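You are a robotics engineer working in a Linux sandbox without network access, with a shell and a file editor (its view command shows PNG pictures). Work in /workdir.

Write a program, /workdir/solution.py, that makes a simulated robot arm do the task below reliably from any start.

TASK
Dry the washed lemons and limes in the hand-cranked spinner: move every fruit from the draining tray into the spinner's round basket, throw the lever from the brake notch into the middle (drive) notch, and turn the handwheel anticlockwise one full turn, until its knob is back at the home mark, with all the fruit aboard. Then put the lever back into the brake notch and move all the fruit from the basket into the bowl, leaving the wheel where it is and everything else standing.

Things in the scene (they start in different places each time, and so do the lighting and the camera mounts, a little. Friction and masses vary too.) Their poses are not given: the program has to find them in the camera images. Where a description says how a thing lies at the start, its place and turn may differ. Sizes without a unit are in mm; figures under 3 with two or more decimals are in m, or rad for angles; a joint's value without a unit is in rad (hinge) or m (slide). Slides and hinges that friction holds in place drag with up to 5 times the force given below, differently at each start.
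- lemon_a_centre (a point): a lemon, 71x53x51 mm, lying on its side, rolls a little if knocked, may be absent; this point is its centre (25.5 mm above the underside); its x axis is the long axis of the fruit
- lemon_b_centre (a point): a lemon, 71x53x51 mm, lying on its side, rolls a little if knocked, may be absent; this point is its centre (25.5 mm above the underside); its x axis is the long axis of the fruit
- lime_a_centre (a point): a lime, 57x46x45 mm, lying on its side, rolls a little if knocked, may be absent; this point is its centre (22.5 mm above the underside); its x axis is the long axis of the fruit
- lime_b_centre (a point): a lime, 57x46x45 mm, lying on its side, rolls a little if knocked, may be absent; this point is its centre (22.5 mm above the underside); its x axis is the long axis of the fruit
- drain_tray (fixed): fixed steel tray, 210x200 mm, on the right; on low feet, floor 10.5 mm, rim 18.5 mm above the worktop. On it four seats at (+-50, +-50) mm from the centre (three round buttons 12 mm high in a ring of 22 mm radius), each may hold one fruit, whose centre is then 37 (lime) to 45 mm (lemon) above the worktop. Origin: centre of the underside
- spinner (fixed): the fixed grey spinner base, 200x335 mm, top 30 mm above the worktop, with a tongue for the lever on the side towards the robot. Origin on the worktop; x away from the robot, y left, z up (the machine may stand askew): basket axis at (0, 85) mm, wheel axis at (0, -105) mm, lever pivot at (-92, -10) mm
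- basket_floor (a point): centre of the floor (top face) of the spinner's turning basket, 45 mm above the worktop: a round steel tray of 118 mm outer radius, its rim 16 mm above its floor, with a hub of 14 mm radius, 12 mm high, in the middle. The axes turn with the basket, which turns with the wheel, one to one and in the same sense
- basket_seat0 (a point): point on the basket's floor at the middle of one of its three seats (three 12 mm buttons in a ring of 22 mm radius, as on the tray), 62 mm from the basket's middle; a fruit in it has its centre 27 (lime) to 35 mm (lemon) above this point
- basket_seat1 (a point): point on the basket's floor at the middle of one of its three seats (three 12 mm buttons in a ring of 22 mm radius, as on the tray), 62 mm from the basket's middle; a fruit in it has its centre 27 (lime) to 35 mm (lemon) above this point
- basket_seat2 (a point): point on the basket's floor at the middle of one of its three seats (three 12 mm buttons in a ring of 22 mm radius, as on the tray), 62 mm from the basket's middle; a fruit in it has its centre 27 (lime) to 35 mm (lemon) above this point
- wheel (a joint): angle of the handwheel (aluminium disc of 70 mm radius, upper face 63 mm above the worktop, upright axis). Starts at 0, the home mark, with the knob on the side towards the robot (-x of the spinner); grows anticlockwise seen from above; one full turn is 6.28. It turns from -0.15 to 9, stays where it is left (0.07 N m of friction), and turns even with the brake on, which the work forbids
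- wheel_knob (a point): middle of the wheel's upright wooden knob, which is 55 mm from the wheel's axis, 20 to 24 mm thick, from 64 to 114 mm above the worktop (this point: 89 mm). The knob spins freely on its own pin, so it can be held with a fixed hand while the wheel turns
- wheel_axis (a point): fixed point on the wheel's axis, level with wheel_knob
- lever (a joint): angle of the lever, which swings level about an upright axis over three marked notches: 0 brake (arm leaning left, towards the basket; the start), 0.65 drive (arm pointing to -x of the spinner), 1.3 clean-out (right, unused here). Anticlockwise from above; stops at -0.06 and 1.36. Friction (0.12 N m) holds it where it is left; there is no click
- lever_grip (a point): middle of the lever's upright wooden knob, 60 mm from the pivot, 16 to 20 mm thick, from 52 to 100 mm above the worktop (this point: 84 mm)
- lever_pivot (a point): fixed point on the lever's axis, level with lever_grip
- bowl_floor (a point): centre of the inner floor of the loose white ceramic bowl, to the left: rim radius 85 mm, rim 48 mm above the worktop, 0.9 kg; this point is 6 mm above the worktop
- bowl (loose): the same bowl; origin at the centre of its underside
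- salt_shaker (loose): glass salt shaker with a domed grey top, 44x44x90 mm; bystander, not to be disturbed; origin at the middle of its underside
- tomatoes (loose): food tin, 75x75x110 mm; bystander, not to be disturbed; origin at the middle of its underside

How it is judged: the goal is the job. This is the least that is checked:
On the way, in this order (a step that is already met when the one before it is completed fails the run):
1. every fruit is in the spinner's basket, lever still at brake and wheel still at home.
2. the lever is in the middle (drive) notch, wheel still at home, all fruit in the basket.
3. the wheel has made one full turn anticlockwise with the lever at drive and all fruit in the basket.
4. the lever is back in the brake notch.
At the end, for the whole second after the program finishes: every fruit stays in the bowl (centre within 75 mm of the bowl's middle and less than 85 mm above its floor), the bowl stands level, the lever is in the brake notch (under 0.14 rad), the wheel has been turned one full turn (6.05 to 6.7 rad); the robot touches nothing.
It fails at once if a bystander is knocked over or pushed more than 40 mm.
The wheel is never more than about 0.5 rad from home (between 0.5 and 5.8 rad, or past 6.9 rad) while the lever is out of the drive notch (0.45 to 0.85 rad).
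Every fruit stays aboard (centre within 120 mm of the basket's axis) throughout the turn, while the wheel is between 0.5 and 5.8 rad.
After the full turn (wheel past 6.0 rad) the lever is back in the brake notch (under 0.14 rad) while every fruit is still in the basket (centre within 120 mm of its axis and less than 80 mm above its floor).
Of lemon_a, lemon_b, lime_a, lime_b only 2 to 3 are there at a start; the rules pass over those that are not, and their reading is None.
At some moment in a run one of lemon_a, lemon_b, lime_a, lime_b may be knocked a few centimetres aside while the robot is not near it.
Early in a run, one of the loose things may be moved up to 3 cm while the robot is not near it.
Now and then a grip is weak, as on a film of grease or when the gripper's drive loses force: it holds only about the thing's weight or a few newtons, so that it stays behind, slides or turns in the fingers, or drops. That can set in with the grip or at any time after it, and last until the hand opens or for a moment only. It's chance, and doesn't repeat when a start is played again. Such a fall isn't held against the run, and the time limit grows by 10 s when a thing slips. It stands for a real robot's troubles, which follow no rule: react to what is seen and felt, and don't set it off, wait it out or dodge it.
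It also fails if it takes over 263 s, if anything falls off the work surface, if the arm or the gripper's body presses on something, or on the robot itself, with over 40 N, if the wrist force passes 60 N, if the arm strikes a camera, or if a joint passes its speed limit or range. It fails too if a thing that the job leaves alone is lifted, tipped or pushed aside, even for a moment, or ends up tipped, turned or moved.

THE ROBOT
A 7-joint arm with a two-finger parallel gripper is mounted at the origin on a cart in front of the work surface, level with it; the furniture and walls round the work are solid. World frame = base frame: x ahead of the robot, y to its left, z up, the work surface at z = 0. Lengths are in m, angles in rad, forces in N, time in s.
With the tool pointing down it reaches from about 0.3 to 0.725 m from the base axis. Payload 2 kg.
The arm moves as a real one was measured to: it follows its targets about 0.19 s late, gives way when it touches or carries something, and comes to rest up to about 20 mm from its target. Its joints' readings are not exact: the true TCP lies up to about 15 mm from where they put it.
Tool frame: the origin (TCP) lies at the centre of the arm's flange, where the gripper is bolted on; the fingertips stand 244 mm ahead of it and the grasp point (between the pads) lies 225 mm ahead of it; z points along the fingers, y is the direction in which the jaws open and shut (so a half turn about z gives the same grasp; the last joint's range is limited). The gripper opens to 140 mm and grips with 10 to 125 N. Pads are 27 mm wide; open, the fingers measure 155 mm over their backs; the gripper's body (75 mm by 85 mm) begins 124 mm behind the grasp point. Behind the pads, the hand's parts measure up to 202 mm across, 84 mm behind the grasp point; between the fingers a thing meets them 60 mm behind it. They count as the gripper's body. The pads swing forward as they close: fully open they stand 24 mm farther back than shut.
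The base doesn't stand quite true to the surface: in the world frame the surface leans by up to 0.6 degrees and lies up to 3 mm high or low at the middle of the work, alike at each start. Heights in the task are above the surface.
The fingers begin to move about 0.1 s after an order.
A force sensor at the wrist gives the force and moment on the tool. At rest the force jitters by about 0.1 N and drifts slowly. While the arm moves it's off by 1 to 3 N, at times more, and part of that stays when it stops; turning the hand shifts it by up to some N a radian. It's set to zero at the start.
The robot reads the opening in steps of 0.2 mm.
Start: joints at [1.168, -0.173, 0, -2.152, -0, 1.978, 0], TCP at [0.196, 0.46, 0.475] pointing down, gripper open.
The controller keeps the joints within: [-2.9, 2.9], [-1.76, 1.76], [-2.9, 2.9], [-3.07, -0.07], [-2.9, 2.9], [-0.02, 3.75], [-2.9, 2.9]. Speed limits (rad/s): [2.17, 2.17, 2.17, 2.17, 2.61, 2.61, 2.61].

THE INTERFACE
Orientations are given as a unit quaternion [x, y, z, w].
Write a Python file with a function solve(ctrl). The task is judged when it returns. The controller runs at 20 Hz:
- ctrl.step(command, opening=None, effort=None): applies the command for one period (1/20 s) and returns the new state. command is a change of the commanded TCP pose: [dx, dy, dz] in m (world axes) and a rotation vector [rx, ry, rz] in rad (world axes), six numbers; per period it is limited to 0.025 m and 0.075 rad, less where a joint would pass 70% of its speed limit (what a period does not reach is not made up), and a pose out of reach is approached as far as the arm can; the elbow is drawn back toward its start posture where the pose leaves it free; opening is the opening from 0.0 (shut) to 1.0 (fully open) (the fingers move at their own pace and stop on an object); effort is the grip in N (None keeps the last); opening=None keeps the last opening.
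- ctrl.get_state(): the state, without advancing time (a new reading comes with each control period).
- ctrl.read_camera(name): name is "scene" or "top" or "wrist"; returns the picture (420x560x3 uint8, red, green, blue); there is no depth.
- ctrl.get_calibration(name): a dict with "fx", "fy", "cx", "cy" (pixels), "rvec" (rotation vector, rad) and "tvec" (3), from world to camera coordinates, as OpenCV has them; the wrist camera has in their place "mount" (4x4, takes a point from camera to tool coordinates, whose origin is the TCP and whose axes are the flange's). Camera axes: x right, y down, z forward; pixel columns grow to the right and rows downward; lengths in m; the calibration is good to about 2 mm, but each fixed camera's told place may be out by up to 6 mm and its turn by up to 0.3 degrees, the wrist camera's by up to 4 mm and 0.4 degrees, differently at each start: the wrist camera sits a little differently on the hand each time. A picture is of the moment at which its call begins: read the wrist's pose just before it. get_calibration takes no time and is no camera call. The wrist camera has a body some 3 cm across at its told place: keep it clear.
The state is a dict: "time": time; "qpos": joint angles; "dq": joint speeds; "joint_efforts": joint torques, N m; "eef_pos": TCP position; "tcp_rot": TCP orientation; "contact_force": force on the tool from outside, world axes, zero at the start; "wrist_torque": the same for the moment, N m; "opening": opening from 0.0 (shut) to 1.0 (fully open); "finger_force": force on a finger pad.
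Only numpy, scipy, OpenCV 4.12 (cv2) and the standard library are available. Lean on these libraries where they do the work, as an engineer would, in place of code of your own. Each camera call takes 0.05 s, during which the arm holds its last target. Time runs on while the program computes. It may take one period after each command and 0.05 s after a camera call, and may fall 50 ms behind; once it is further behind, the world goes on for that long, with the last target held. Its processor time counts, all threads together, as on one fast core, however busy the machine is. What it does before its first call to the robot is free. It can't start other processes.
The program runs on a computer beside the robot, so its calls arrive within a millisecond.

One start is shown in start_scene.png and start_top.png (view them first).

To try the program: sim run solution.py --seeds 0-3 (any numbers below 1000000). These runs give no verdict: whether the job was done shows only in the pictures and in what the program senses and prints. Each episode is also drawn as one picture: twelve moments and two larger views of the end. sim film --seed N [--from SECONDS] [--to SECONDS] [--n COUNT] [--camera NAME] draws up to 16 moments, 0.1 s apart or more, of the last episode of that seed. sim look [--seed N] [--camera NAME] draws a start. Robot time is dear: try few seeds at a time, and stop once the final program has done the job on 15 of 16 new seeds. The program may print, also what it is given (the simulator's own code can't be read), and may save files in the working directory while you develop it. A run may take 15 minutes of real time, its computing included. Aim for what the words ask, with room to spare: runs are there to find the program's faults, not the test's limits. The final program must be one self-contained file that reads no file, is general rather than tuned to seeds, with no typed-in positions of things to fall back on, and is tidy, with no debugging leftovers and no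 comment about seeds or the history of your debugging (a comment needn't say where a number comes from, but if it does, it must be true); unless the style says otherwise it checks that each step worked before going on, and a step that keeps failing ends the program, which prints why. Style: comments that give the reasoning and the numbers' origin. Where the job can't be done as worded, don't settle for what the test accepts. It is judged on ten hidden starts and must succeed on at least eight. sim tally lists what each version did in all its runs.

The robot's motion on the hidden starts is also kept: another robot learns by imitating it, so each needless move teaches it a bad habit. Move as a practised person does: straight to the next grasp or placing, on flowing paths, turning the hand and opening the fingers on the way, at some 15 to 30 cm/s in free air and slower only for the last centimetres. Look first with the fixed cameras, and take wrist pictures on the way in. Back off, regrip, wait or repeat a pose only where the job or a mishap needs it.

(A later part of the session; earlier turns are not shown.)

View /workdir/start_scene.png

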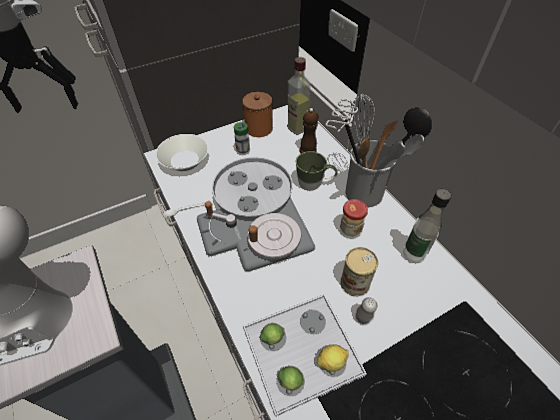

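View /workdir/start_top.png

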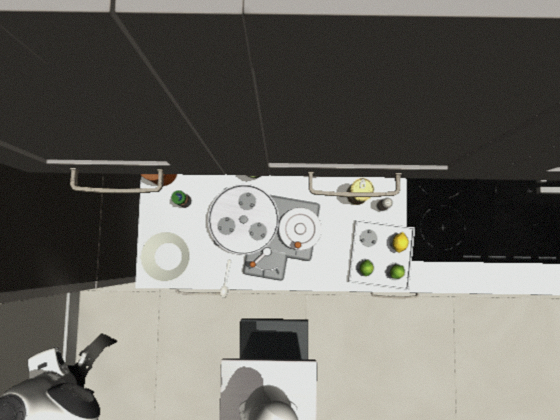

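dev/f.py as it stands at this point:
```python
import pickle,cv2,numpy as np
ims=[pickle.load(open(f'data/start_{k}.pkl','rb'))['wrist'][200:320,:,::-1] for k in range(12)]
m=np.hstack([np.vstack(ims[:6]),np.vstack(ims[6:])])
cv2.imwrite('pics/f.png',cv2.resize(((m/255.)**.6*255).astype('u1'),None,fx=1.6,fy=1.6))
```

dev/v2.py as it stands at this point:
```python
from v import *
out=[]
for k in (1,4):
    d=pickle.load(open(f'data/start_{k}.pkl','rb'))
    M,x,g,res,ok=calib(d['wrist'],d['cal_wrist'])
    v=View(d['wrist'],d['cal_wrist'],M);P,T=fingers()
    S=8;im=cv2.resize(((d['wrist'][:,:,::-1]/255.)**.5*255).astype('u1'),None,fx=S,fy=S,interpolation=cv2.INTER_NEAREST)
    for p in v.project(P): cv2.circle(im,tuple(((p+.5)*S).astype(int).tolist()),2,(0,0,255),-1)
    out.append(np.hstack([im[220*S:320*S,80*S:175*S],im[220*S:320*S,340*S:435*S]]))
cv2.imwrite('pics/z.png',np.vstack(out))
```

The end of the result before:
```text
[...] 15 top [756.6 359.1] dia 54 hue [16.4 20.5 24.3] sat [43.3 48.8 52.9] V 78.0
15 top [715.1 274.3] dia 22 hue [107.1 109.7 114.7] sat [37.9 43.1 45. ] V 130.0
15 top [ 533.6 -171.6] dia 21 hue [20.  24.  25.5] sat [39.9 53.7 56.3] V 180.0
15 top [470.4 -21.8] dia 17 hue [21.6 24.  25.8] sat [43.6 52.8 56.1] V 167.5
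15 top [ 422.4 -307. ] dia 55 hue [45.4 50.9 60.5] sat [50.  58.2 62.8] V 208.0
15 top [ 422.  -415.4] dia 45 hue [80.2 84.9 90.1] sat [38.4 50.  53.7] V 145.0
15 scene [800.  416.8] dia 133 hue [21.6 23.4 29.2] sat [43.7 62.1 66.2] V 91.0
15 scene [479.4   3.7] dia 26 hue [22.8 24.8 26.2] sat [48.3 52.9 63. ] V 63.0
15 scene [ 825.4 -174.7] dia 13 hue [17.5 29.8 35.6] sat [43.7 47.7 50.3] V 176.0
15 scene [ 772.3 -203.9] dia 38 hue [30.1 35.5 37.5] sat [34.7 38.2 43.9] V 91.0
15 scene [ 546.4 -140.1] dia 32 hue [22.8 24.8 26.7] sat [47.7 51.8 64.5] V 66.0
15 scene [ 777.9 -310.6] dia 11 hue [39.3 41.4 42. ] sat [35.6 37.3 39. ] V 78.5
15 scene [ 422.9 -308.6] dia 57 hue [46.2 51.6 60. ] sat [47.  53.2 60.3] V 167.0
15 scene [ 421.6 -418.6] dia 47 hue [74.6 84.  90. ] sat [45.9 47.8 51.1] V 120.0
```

```bash
cd /workdir; cat > dev/part1.py <<'E'
"""Dry lemons and limes in a hand-cranked spinner and move them to a bowl.

Seeing: every thing is an outline of known size that is fitted to the edges in
a picture. The fixed cameras give the first estimates, good to a centimetre or
two. Wrist pictures taken on the way then pull them into the frame of the arm's
own readings, so that the error of those readings cancels near each grasp.

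Moving: the fingertips follow smooth arches (rise, cross and descend, all
overlapping) towards goals that the pictures keep correcting.

Lengths are in m, angles in rad. A pose is (x, y, z, yaw) of the point between
the fingertips, with the hand pointing down.
"""
from collections import deque, namedtuple
from functools import cached_property

import cv2
import numpy as np
from scipy.optimize import least_squares, linear_sum_assignment
from scipy.spatial.transform import Rotation

cv2.setNumThreads(1)  # the time of all threads is charged, so more gain nothing

# ---- The things. Sizes are from the task unless marked as measured. ----------
BASKET_AXIS = np.array([0.0, 0.085, 0.045])  # spinner frame, on the basket's floor
BASKET_RADIUS, BASKET_RIM = 0.118, 0.016
SEAT_RING = 0.062
SEAT_RADIUS = 0.030  # the dark disc under a seat, measured in wrist pictures
WHEEL_CENTRE, WHEEL_RADIUS = np.array([0.0, -0.105, 0.063]), 0.070
LEVER_CAP, CAP_RADIUS = np.array([-0.092, -0.010, 0.061]), 0.012  # height, radius measured
BRAKE, DRIVE, FULL_TURN = 0.0, 0.65, 2 * np.pi
BOWL_RIM = (0.085, 0.048)  # radius, height
BOWL_FLOOR = (0.045, 0.006)  # radius (measured), height

# half_length is that of the ellipsoid which matches the outline, without the
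# pointed ends. seated is the centre's height above a seat. depth is how far the
# fingertips reach below the centre: they stay 6 mm or more above the buttons.
Kind = namedtuple("Kind", "name half_length radius seated depth hues")
LEMON = Kind("lemon", 0.0330, 0.0260, 0.035, 0.012, (38, 67))
LIME = Kind("lime", 0.0270, 0.0228, 0.027, 0.009, (67, 100))
WOOD_HUES = (12, 36)  # measured hues: wood 20-28, lemons 43-62, limes 70-92 degrees

# zero is the arm's bearing in the spinner's frame at joint angle 0.
Knob = namedtuple("Knob", "name pivot arm zero radius bottom top")
WHEEL = Knob("wheel", WHEEL_CENTRE[:2], 0.055, np.pi, 0.011, 0.064, 0.114)
LEVER = Knob("lever", LEVER_CAP[:2], 0.060, np.pi - DRIVE, 0.009, 0.052, 0.100)

# ---- The robot ---------------------------------------------------------------
PERIOD = 0.05
STROKE = 0.140
TIP = np.array([0.0, 0.0, 0.242])  # fingertips in the tool frame, round a fruit
PAD_HALF_WIDTH, PAD_THICKNESS = 0.0135, 0.0075
KNUCKLE = 0.031  # (202 - 140) / 2 mm: what the linkage adds outside each pad
REACH = (0.30, 0.74)


class Failure(Exception):
    """A step of the job could not be done."""


# ---- Geometry ----------------------------------------------------------------
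def unit(angle):
    """Level unit vector(s) with the given bearing."""
    return np.stack([np.cos(angle), np.sin(angle), np.zeros_like(angle)], axis=-1)


def turned(yaw):
    c, s = np.cos(yaw), np.sin(yaw)
    return np.array([[c, -s, 0.0], [s, c, 0.0], [0.0, 0.0, 1.0]])


def wrap(angle, period=2 * np.pi):
    return (angle + period / 2) % period - period / 2


def apart(a, b):
    """Distance seen from above."""
    return np.hypot(a[..., 0] - b[..., 0], a[..., 1] - b[..., 1])


def grid(xs, ys, zs=(0.0,)):
    return np.stack(np.meshgrid(xs, ys, zs), axis=-1).reshape(-1, 3)


def box(xs, ys, zs):
    """Corners of a box, given its two limits on each axis."""
    return np.array([(x, y, z) for x in xs for y in ys for z in zs])


# An outline is an array [points, tangents], directed so that the brighter side
# of the edge is on the right as the camera sees it.
def circle(centre, radius, count, bright_inside=False):
    angles = np.arange(count) * 2 * np.pi / count
    tangents = unit(angles + (-np.pi / 2 if bright_inside else np.pi / 2))
    return np.array([centre + radius * unit(angles), tangents])


def line(start, end, count):
    start, end = np.asarray(start), np.asarray(end)
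    along = np.linspace(0.15, 0.85, count)[:, None]  # corners have no clear edge
    tangent = (end - start) / np.linalg.norm(end - start)
    return np.array([start + along * (end - start), np.tile(tangent, (count, 1))])


def tip_length(gap):
    """Flange to fingertips. The pads swing on 100 mm links, which gives the
    task's 244 mm when shut and 220 mm when fully open."""
    return 0.144 + np.sqrt(0.1 ** 2 - (gap / 2 - 0.005) ** 2)


def hand_parts(gap):
    """Convex pieces (tool frame) that cover the hand in the wrist picture."""
    tip, inner = tip_length(gap), gap / 2
    parts = [box((-0.008, 0.04), (-0.045, 0.045), (0.08, 0.10))]
    for side in (1, -1):
        pad = box((-0.014, 0.014), (inner, inner + 0.008), (tip - 0.065, tip))
        knuckle = box((-0.018, 0.018), (inner + 0.002, inner + KNUCKLE), (tip - 0.085, tip - 0.066))
        root = box((-0.018, 0.018), (0.008, 0.065), (0.06, 0.07))
        parts += [pad * [1, side, 1], np.vstack([knuckle, root]) * [1, side, 1]]
    return parts


# ---- Pictures ----------------------------------------------------------------
def sample(image, pixels):
    """Interpolated values at an array of (column, row), which has three axes."""
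    return cv2.remap(image, pixels.astype(np.float32), None, cv2.INTER_LINEAR)


class View:
    """A picture with the pose of its camera."""

    def __init__(self, image, calibration, rotation, origin):
        self.image, self.rotation, self.origin = image, rotation, origin
        self.focal = np.array([calibration["fx"], calibration["fy"]])
        self.centre = np.array([calibration["cx"], calibration["cy"]])
        self.clear = np.zeros(image.shape[:2], np.uint8)
        self.clear[3:-3, 3:-3] = 1

    def project(self, points):
        local = (points - self.origin) @ self.rotation
        return local[..., :2] / np.maximum(local[..., 2:], 0.01) * self.focal + self.centre

    def at_height(self, pixel, z):
        ray = self.rotation @ np.append((pixel - self.centre) / self.focal, 1.0)
        return self.origin + ray * (z - self.origin[2]) / ray[2]

    def scale(self, point):
        """Pixels per metre at a point."""
        return self.focal[0] / max((point - self.origin) @ self.rotation[:, 2], 0.01)

    def hide(self, corners):
        """Mark a convex body in front of the scene, with a border of 3 pixels."""
        hull = cv2.convexHull(self.project(corners).round().astype(np.int32))
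        cv2.fillConvexPoly(self.clear, hull, 0)
        cv2.polylines(self.clear, [hull], True, 0, 6)

    def shows(self, points):
        return sample(self.clear, self.project(points)[None])[0] > 0

    @cached_property
    def hsv(self):
        return cv2.cvtColor(self.image.astype(np.float32), cv2.COLOR_RGB2HSV)

    @cached_property
    def coloured(self):
        """Steel, worktop and floor stay under a saturation of 0.3; black has noise."""
        saturation, value = self.hsv[..., 1], self.hsv[..., 2]
        return ((saturation > 0.3) & (saturation * value > 12)).astype(np.uint8)

    def mask(self, hues):
        hue = self.hsv[..., 0]
        return self.coloured & (hue >= hues[0]) & (hue < hues[1])

    @cached_property
    def grey(self):
        grey = cv2.cvtColor(self.image, cv2.COLOR_RGB2GRAY).astype(np.float32)
        return cv2.GaussianBlur(grey, (0, 0), 0.7)

    @cached_property
    def chroma(self):
        """Green over blue: high on fruit, lit or shaded, and blind to glare."""
        chroma = cv2.subtract(self.image[..., 1], self.image[..., 2]).astype(np.float32)
        return cv2.GaussianBlur(chroma, (0, 0), 0.7)

    @cached_property
    def edge_field(self):
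        """Gradient that saturates, so that edges in shadow count like lit ones."""
        log = cv2.GaussianBlur(np.log(self.grey + 10), (0, 0), 1.0)
        dx, dy = (cv2.Sobel(log, cv2.CV_32F, *order, scale=1 / 8) for order in ((1, 0), (0, 1)))
        weight = self.clear / (cv2.magnitude(dx, dy) + 0.02)
        return cv2.merge([dx * weight, dy * weight])

    def normals(self, outline):
        """An outline's pixels, and the normals there towards its bright side."""
        pixels = self.project(outline[0])
        along = self.project(outline[0] + 0.001 * outline[1]) - pixels
        along /= np.linalg.norm(along, axis=1, keepdims=True) + 1e-9
        return pixels, along[:, ::-1] * [-1, 1]

    def agreement(self, outline, shifts):
        """How well (-1 to 1) the outline lies on edges, for each shift of it."""
        normals = self.normals(outline + [[shifts.mean(axis=0)], [np.zeros(3)]])[1]
        local = ((outline[0] - self.origin) @ self.rotation).T.astype(np.float32)
        moved = (shifts @ self.rotation).T.astype(np.float32)
        x, y, z = moved[:, :, None] + local[:, None, :]
        (fx, fy), (cx, cy) = self.focal.tolist(), self.centre.tolist()
        field = cv2.remap(self.edge_field, x / z * fx + cx, y / z * fy + cy, cv2.INTER_LINEAR)
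        return field.reshape(len(shifts), -1) @ normals.ravel().astype(np.float32) / len(normals)

    def edges(self, outline, channel, reach):
        """The nearest clear edge within reach pixels of each point of an outline.
        Returns the edges' pixels, their normals, and which of them were found."""
        pixels, normals = self.normals(outline)
        steps = np.arange(-reach - 1, reach + 1.1, 0.5)
        profile = sample(channel, pixels[:, None] + steps[:, None] * normals[:, None])
        slope = profile[:, 2:] - profile[:, :-2]
        before, at, after = slope[:, :-2], slope[:, 1:-1], slope[:, 2:]
        steps = steps[2:-2]
        contrast = at / (profile[:, 2:-2] + 10) * ((at >= before) & (at >= after))
        merit = np.minimum(contrast, 0.15) * np.exp(-(steps / reach) ** 2)
        best = np.arange(len(pixels)), merit.argmax(axis=1)
        bend = np.minimum((before - 2 * at + after)[best], -1e-6)
        offset = steps[best[1]] + np.clip(0.25 * (before - after)[best] / bend, -0.5, 0.5)
        found = pixels + offset[:, None] * normals
        return found, normals, (contrast[best] > 0.03) & (sample(self.clear, found[None])[0] > 0)


# ---- Things that are found and followed in pictures --------------------------
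class Thing:
    """A state that starts with (x, y, z), its covariance, and an outline."""

    channel = "grey"

    def __init__(self, state, spread):
        self.state = np.array(state, float)
        self.covariance = np.diag(np.square(spread))
        self.seen_from = None

    @property
    def position(self):
        return self.state[:3].copy()

    def outline(self, state, view):
        raise NotImplementedError

    def loosen(self, spread):
        """Add uncertainty to the first entries of the state."""
        index = np.arange(len(spread))
        self.covariance[index, index] += np.square(spread)

    def drift(self, view):
        """The arm's error changes as it moves: by about 2 % of the way, going by
        the scatter of fits from different places. Old pictures fade accordingly."""
        way = 0.5 if self.seen_from is None else np.linalg.norm(view.origin - self.seen_from)
        self.loosen([0.0005 + 0.02 * way] * 3)
        self.seen_from = view.origin

    def best_shift(self, views, shifts):
        """Coarse search: (agreement, shift) of the best of the level shifts."""
        score = np.mean([v.agreement(self.outline(self.state, v), shifts) for v in views], axis=0)
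        return score.max(), shifts[score.argmax()]

    def fit(self, view, start=None, reaches=(5, 2), least=0.0):
        """Kalman update from the edges in one picture, searched round start.
        It is dropped unless half of the outline in view, and the share least of
        the whole outline, ends up on an edge."""
        state = self.state if start is None else start
        whiten = np.linalg.inv(np.linalg.cholesky(self.covariance))

        def misses(x):
            return ((view.project(self.outline(x, view)[0]) - edge) * normal).sum(axis=1)[found]

        for reach in reaches:
            outline = self.outline(state, view)
            edge, normal, found = view.edges(outline, getattr(view, self.channel), reach)
            if found.sum() < 12:
                return False
            result = least_squares(lambda x: np.append(misses(x), whiten @ (x - self.state)), state,
                                   loss="soft_l1", x_scale="jac", max_nfev=4)
            state = result.x
        hits = np.sum(np.abs(misses(state)) < 1.2)
        if hits < max(0.5 * view.shows(outline[0]).sum(), least * len(found)):
            return False
        self.state = state
        self.covariance = np.linalg.inv(result.jac.T @ result.jac + 0.1 * whiten.T @ whiten)
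        return True


class Fingertips(Thing):
    """The open pads as the wrist camera sees them. How far they seem to be from
    their true place is the error of the camera's told mount."""

    def __init__(self):
        super().__init__(np.zeros(3), [0.003] * 3)
        tip, half = tip_length(STROKE), PAD_HALF_WIDTH
        edges = []
        for side in (1, -1):
            inner, outer = side * STROKE / 2, side * (STROKE / 2 + PAD_THICKNESS)
            corners = [(-half, outer, tip), (-half, inner, tip), (half, inner, tip),
                       (half, inner, tip - 0.045)][::-side]
            edges += [line(a, b, 10) for a, b in zip(corners, corners[1:])]
        self.edges = np.concatenate(edges, axis=1)

    def outline(self, state, view):
        return np.array([self.edges[0] + state, self.edges[1]])


class Spinner(Thing):
    """State: origin, yaw, lean about x and y, and the angle of wheel and basket.
    The lean is that of the worktop plus the arm's error, together about 0.02."""

    FIXED_EDGES = np.concatenate([
        circle(WHEEL_CENTRE, WHEEL_RADIUS, 32, bright_inside=True),
        circle(LEVER_CAP, CAP_RADIUS, 10, bright_inside=True),
        # The flanks and the front of the dark tongue, measured in wrist pictures.
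        line((-0.115, 0.056, 0.026), (-0.175, 0.056, 0.026), 5)[:, :0],
    ], axis=1)
    SEAT_EDGES = np.concatenate([circle(SEAT_RING * unit(a), SEAT_RADIUS, 20)
                                 for a in np.arange(3) * 2 * np.pi / 3], axis=1)

    def __init__(self, yaw):
        super().__init__([0, 0, 0, yaw, 0, 0, 0], [0.01, 0.01, 0.001, 0.05, 0.001, 0.001, 0.001])
        self.lever = BRAKE

    @property
    def yaw(self):
        return self.state[3]

    def to_world(self, points, state=None):
        state = self.state if state is None else state
        lean = cv2.Rodrigues(np.array([state[4], state[5], 0.0]))[0]
        return points @ (lean @ turned(state[3])).T + state[:3]

    def outline(self, state, view):
        seats = self.SEAT_EDGES @ turned(state[6]).T
        seats[0] += BASKET_AXIS
        points, tangents = np.concatenate([seats, self.FIXED_EDGES], axis=1)
        return np.array([self.to_world(points, state), tangents @ turned(state[3]).T])

    def seat(self, index):
        return self.to_world(BASKET_AXIS + SEAT_RING * unit(self.state[6] + index * 2 * np.pi / 3))

    def holds(self, point):
        """A fruit that lies against the rim has its centre 95 mm from the axis."""
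        return apart(point, self.to_world(BASKET_AXIS)) < 0.105

    def angle(self, knob):
        return self.state[6] if knob is WHEEL else self.lever

    def set_angle(self, knob, angle):
        if knob is WHEEL:
            self.state[6] = angle
        else:
            self.lever = angle

    def knob_point(self, knob, angle, height):
        return self.to_world(np.append(knob.pivot, height) + knob.arm * unit(knob.zero + angle))

    def follow(self, view):
        """Update from a wrist picture, if enough of the machine is in it."""
        if view.shows(self.outline(self.state, view)[0]).mean() < 0.35:
            return False
        first = self.seen_from is None
        self.drift(view)
        self.loosen([0, 0, 0, 0.02, 0.015, 0.015, 0.01] if first else [0, 0, 0, 0.002, 0.002, 0.002, 0.01])
        start = self.state.copy()
        doubt = 2.5 * np.sqrt(self.covariance[0, 0] + self.covariance[1, 1])
        if doubt > 0.012:
            steps = np.linspace(-1, 1, 21) * min(doubt, 0.035)
            start[:3] += self.best_shift([view], grid(steps, steps))[1]
        return self.fit(view, start, least=0.25)

    def read_knob(self, knob, view, span):
        """The angle within span of the present one at which the knob covers the
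        most wood in the picture, or None if no knob is seen there."""
        angles = self.angle(knob) + np.arange(-span, span, 0.01)
        body = np.vstack([circle((0, 0, z), r * knob.radius, 8)[0] for r in (0.5, 1.0)
                          for z in np.linspace(knob.bottom + 0.008, knob.top - knob.radius, 4)])
        pixels = view.project(self.knob_point(knob, angles, 0.0)[:, None] + body)
        clear = view.clear.astype(np.float32)
        wood = cv2.blur(view.mask(WOOD_HUES).astype(np.float32), (5, 5))
        score = sample((2 * wood - 1) * clear, pixels).mean(axis=1)
        best = score.argmax()
        in_view = sample(clear, pixels[best][None]).mean()
        return angles[best] if in_view > 0.5 and score[best] > 0.3 * in_view else None

    def surface(self):
        """Points on the parts that a finger could land on."""
        parts = [circle(BASKET_AXIS + (0, 0, BASKET_RIM), BASKET_RADIUS - 0.001, 120)[0],
                 circle(BASKET_AXIS + (0, 0, 0.012), 0.014, 12)[0],
                 grid(np.linspace(-0.1, 0.1, 21), np.linspace(-0.1675, 0.1675, 34), [0.03]),
                 grid(np.linspace(-0.178, -0.1, 9), np.linspace(-0.08, 0.06, 15), [0.03]),
                 circle(LEVER_CAP, CAP_RADIUS, 10)[0]]
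        parts += [circle(WHEEL_CENTRE, r, 60)[0] for r in (WHEEL_RADIUS, 0.055, 0.04)]
        knobs = [circle(self.knob_point(k, self.angle(k), k.top), k.radius, 12)[0] for k in (WHEEL, LEVER)]
        return np.vstack([self.to_world(np.vstack(parts))] + knobs)


class Bowl(Thing):
    """White on white, but its wall is darker than its floor and the worktop."""

    EDGES = np.concatenate([
        circle((0, 0, BOWL_RIM[1]), BOWL_RIM[0] - 0.003, 36),
        circle((0, 0, BOWL_FLOOR[1]), BOWL_FLOOR[0], 28, bright_inside=True)], axis=1)

    def __init__(self):
        super().__init__(np.zeros(3), [0.01, 0.01, 0.001])

    def outline(self, state, view):
        return np.array([self.EDGES[0] + state, self.EDGES[1]])

    def holds(self, point):
        return apart(point, self.state) < 0.065

    def follow(self, view):
        """Update from a wrist picture. The search is wide, as the bowl is loose."""
        if view.shows(self.outline(self.state, view)[0]).mean() < 0.5:
            return False
        self.drift(view)
        steps = np.linspace(-0.048, 0.048, 33)
        score, shift = self.best_shift([view], grid(steps, steps))
        if score < 0.2:
            return False
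        self.loosen(np.abs(shift))
        return self.fit(view, self.state + shift, least=0.35)

    def surface(self):
        rings = np.linspace(BOWL_FLOOR, BOWL_RIM, 9)
        return np.vstack([circle(self.state + (0, 0, z), r, 60)[0] for r, z in rings])


class Bystander(Thing):
    """An upright cylinder that is darker than the worktop."""

    def __init__(self, radius, height, near):
        super().__init__(near, [0.01] * 3)
        self.radius, self.height = radius, height

    def outline(self, state, view):
        away = np.arctan2(*(state - view.origin)[1::-1])
        left, up = self.radius * unit(away + np.pi / 2), np.array([0, 0, self.height])
        half = np.linspace(-1.3, 1.3, 10) + away
        return np.concatenate([
            line(state - left, state - left + up, 8), line(state + left + up, state + left, 8),
            [state + up + self.radius * unit(half), unit(half + np.pi / 2)],
            [state - self.radius * unit(half), -unit(half + np.pi / 2)]], axis=1)

    def surface(self):
        return circle(self.state + (0, 0, self.height), self.radius, 30)[0]


Sighting = namedtuple("Sighting", "pixel yaw")


def sight_fruit(view, kind, level):
    """Whole fruit of one kind in a picture: round patches of the right hue and
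    size within the arm's reach. level is the rough height of their centres."""
    mask = cv2.morphologyEx(view.mask(kind.hues) & view.clear, cv2.MORPH_CLOSE, np.ones((3, 3)))
    depth = cv2.distanceTransform(mask, cv2.DIST_L2, 5)
    sightings = []
    for _ in range(8):
        _, radius, _, peak = cv2.minMaxLoc(depth)
        if radius < 4:
            break
        # Peaks of the distance to the border tell touching fruit apart.
        cv2.circle(depth, peak, round(1.6 * radius), 0, -1)
        patch = cv2.circle(np.zeros_like(mask), peak, round(1.55 * radius), 1, -1) & mask
        rows, columns = np.nonzero(patch)
        pixels = np.column_stack([columns, rows])
        pixel = pixels.mean(axis=0)
        point = view.at_height(pixel, level)
        size = radius / (kind.radius * view.scale(point))
        if 0.72 < size < 1.4 and REACH[0] < np.hypot(*point[:2]) < REACH[1] + 0.03:
            long_axis = np.linalg.eigh(np.cov(pixels.T))[1][:, 1]
            along = view.at_height(pixel + long_axis, level) - point
            sightings.append(Sighting(pixel, np.arctan2(along[1], along[0])))
    return sightings


class Fruit(Thing):
    """A level ellipsoid; state: centre and the bearing of the long axis. Its
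    height follows from its size in the picture and from the change of viewpoint."""

    channel = "chroma"
    RING = circle(np.zeros(3), 1.0, 36, bright_inside=True)

    def __init__(self, kind, position, yaw):
        super().__init__([*position, yaw], [0.01, 0.01, 0.005, 0.3])
        self.kind = kind
        self.seen_at = -np.inf
        self.lost = False

    def shape(self, yaw):
        """Matrix that takes the unit sphere to the fruit."""
        return turned(yaw) * [self.kind.half_length, self.kind.radius, self.kind.radius]

    def outline(self, state, view):
        shape = self.shape(state[3])
        eye = np.linalg.solve(shape, view.origin - state[:3])
        distance = np.linalg.norm(eye)
        x, y, z = eye / distance
        # Two axes square to the line of sight, which always comes from above.
        across = np.array([[z, 0, -x], [-x * y, x * x + z * z, -y * z]]) / np.hypot(x, z)
        ring = self.RING[..., :2] @ across
        ring[0] = ring[0] * np.sqrt(1 - distance ** -2) + eye / distance ** 2
        points, tangents = ring @ shape.T
        return np.array([points + state[:3], tangents / self.kind.radius])

    def follow(self, view, sighting):
        """Update from a wrist picture, starting afresh if the fruit has moved."""
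        start = np.append(view.at_height(sighting.pixel, self.state[2]),
                          self.state[3] + wrap(sighting.yaw - self.state[3], np.pi))
        if view.shows(self.outline(start, view)[0]).mean() < 0.7:
            return False
        self.drift(view)
        jump = apart(start, self.state)
        self.loosen([jump, jump, 0.02, 1.0] if jump > 0.012 else [0, 0, 0, 0.15])
        return self.fit(view, start, least=0.55)

    def surface(self):
        """Points on the upper half."""
        dome = np.vstack([circle((0, 0, np.sin(a)), np.cos(a), 20)[0] for a in (0, 0.5, 0.9, 1.3)])
        return dome @ self.shape(self.state[3]).T + self.state[:3]


def worktop_grid(step):
    """Places in front of the robot that the arm can reach."""
    points = grid(np.arange(REACH[0], REACH[1], step), np.arange(-REACH[1], REACH[1], step))
    return points[np.hypot(points[:, 0], points[:, 1]) < REACH[1]]


def find_spinner(top, scene):
    places = worktop_grid(0.006)
    places = places[np.abs(places[:, 1]) < 0.25]  # tray and bowl stand on its two sides
    trials = [Spinner(yaw) for yaw in np.arange(-0.48, 0.5, 0.08)]
    results = [trial.best_shift([top], places) for trial in trials]
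    best = np.argmax([score for score, _ in results])
    spinner = trials[best]
    spinner.state[:3] = results[best][1]
    if not spinner.fit(top, reaches=(4, 2, 2)):
        raise Failure("the spinner is not to be seen")
    return spinner


def find_bowl(top, scene, spinner):
    places = worktop_grid(0.005)
    places = places[places[:, 1] > spinner.to_world(BASKET_AXIS)[1] + BASKET_RADIUS]
    bowl = Bowl()
    score, bowl.state = bowl.best_shift([top, scene], places)
    if score < 0.15:
        raise Failure("the bowl is not to be seen")
    return bowl


def find_fruit(top, scene):
    """Fruit on the tray. Both cameras must put it in the same place at the
    tray's height, which rules out the tin's yellow lid and the green crockery."""
    fruit = []
    for kind in (LEMON, LIME):
        height = 0.0105 + kind.seated
        others = [scene.at_height(s.pixel, height) for s in sight_fruit(scene, kind, height)]
        for sighting in sight_fruit(top, kind, height):
            point = top.at_height(sighting.pixel, height)
            if any(apart(point, other) < 0.028 for other in others):
                fruit.append(Fruit(kind, point, sighting.yaw))
    return fruit


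def find_bystanders(top, scene, spinner):
    """The tin and the salt shaker, in the strip behind the wheel and the tray."""
    wheel = spinner.to_world(WHEEL_CENTRE * [1, 1, 0])
    shifts = grid(np.arange(-0.1, 0.1, 0.004), np.arange(-0.2, 0.2, 0.004))
    found = []
    for radius, height in ((0.0375, 0.110), (0.020, 0.080)):
        thing = Bystander(radius, height, wheel + (0.1, -0.2, 0))
        score, shift = thing.best_shift([scene], shifts)
        thing.state += shift
        thing.score = score
        found.append(thing)
    return found
E
cat > dev/t1.py <<'E'
from part1 import *
import pickle,time
np.set_printoptions(precision=1,suppress=True,linewidth=200)
def fixed(im,cal):
    R=cv2.Rodrigues(cal['rvec'])[0].T;return View(im,cal,R,-R@cal['tvec'])
def draw(im,v,things,S):
    for t in things:
        for p in v.project(t.outline(t.state,v)[0]):
            if abs(p).max()<2000: cv2.circle(im,tuple(((p+.5)*S).astype(int).tolist()),1,(0,0,255),-1)
if __name__=='__main__':
  out=[];A=[]
  for k in range(16):
    d=pickle.load(open(f'data/start_{k}.pkl','rb'));top=fixed(d['top'],d['cal_top']);sc=fixed(d['scene'],d['cal_scene'])
    T=[time.time()];sp=find_spinner(top,sc);T+=[time.time()];b=find_bowl(top,sc,sp);T+=[time.time()];fr=find_fruit(top,sc);T+=[time.time()];by=find_bystanders(top,sc,sp);T+=[time.time()]
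    M=d['cal_wrist']['mount'];ft=Fingertips();ok=ft.fit(View(d['wrist'],d['cal_wrist'],M[:3,:3],M[:3,3]),reaches=(9,4,2));A.append(ft.state)
    print(k,sp.state[:4]*1e3,b.state*1e3,[f.kind.name for f in fr],np.diff(T)*1e3,ok,ft.state*1e3,[round(float(x.score),2) for x in by],[sp.read_knob(K,v,1) for K in (WHEEL,LEVER) for v in(top,sc)])
    im=cv2.resize(d['scene'][:,:,::-1],None,fx=1.5,fy=1.5);draw(im,sc,[sp,b]+fr+by,1.5);out.append(im[170:630,200:660])
  print(np.mean(A,0)*1e3)
  cv2.imwrite('pics/z.png',np.vstack([np.hstack(out[i*4:i*4+4]) for i in range(4)]))
E
export OMP_NUM_THREADS=1 OPENBLAS_NUM_THREADS=1; python3 dev/t1.py | sed 's/np.float64//g'
```

View /workdir/pics/z.png

```text
0 [ 637.2  -67.    -0.2 -197.6] [560. 245.   0.] ['lemon', 'lemon', 'lime'] [367.3  29.5  28.7  14.2] True [ 2.2 -0.8 -2.9] [0.55, 0.78] [None, None, None, None]
1 [596.4   5.8  -0.1 180.5] [530. 335.   0.] ['lemon', 'lime', 'lime'] [332.9  32.3  31.3  13.8] True [ 1.7  2.9 -2.2] [0.88, 0.77] [None, (0.20998928174944861), None, None]
2 [ 616.     2.3   -0.1 -165.1] [465. 305.   0.] ['lemon', 'lime', 'lime'] [312.4  29.9  36.9  16.7] True [ 2.8 -0.5 -0.9] [0.61, 0.74] [None, None, None, None]
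3 [587.7 -35.3  -0.1  34.9] [520. 310.   0.] ['lemon', 'lime'] [317.6  29.4  26.9  14.3] True [ 0.1  0.2 -3.6] [0.82, 0.86] [None, (-0.1499897130077149), None, None]
4 [ 608.     5.7   -0.3 -172.8] [545. 340.   0.] ['lemon', 'lime'] [363.7  29.2  24.3  14.9] True [-0.7  0.1  1.3] [0.63, 0.83] [None, None, None, None]
5 [632.1  -4.7  -0.1   3.3] [520. 310.   0.] ['lemon', 'lime'] [329.6  25.5  20.5   9.6] True [-3.  -0.7 -0. ] [0.89, 0.83] [None, (0.009992523968325454), None, (-0.03999999999999915)]
6 [577.4 -22.   -0.  -46.6] [585. 305.   0.] ['lemon', 'lime'] [296.4  28.6  25.3  14.1] True [ 0.5 -1.  -4.8] [0.65, 0.81] [None, None, None, None]
7 [ 590.3  -24.    -0.1 -106.4] [600. 325.   0.] ['lemon', 'lemon', 'lime'] [300.9  24.5  24.5  15.1] True [ 0.6  1.  -2.6] [0.71, 0.85] [None, None, None, None]
8 [590.5 -23.8  -0.  179.5] [610. 290.   0.] ['lemon', 'lime', 'lime'] [309.7  34.3  31.2  16.2] True [ 1.   1.4 -2.2] [0.85, 0.64] [None, None, None, None]
9 [643.8  -8.8  -0.1 108.4] [465. 310.   0.] ['lemon', 'lemon', 'lime'] [314.   29.3  31.5  15.6] True [-0.3 -1.5 -2.4] [0.84, 0.79] [None, (-0.22996800081106816), None, None]
10 [ 632.4  -55.5   -0.2 -142.4] [495. 255.   0.] ['lemon', 'lemon'] [380.6  35.   24.4  16.5] True [2.3 2.8 0.1] [0.74, 0.79] [None, (-0.09996935755059273), None, None]
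11 [ 613.5  -62.6   -0.4 -190.4] [455. 300.   0.] ['lemon', 'lemon', 'lime'] [336.   32.9  32.4  16.9] True [ 3.2 -1.4 -0.1] [0.73, 0.65] [None, (-0.01998836337483459), None, (-0.08999999999999919)]
12 [ 619.6  -60.4   -0.1 -130.5] [535. 330.   0.] ['lemon', 'lime', 'lime'] [390.3  35.4  28.3  12.1] True [-1.   0.7 -4.5] [0.67, 0.65] [None, (0.0900139029419521), None, None]
13 [596.4  -8.2  -0.1 -98.8] [545. 310.   0.] ['lemon', 'lime'] [348.2  33.4  31.2  16.6] True [-0. -2. -3.] [0.66, 0.83] [None, (-0.09002203482504895), None, None]
14 [623.7 -30.   -0.1 144.9] [460. 315.   0.] ['lemon', 'lime'] [346.3  30.4  24.3  15. ] True [ 1.7 -0.6 -2.4] [0.86, 0.78] [None, None, None, None]
15 [ 603.9  -73.2   -0.  -180.1] [510. 235.   0.] ['lemon', 'lime'] [320.8  37.2  23.4  13.4] True [-0.1  3.9 -4.2] [0.84, 0.78] [None, (0.039997846989373365), None, (-0.02999999999999914)]
[ 0.7  0.3 -2.2]
```

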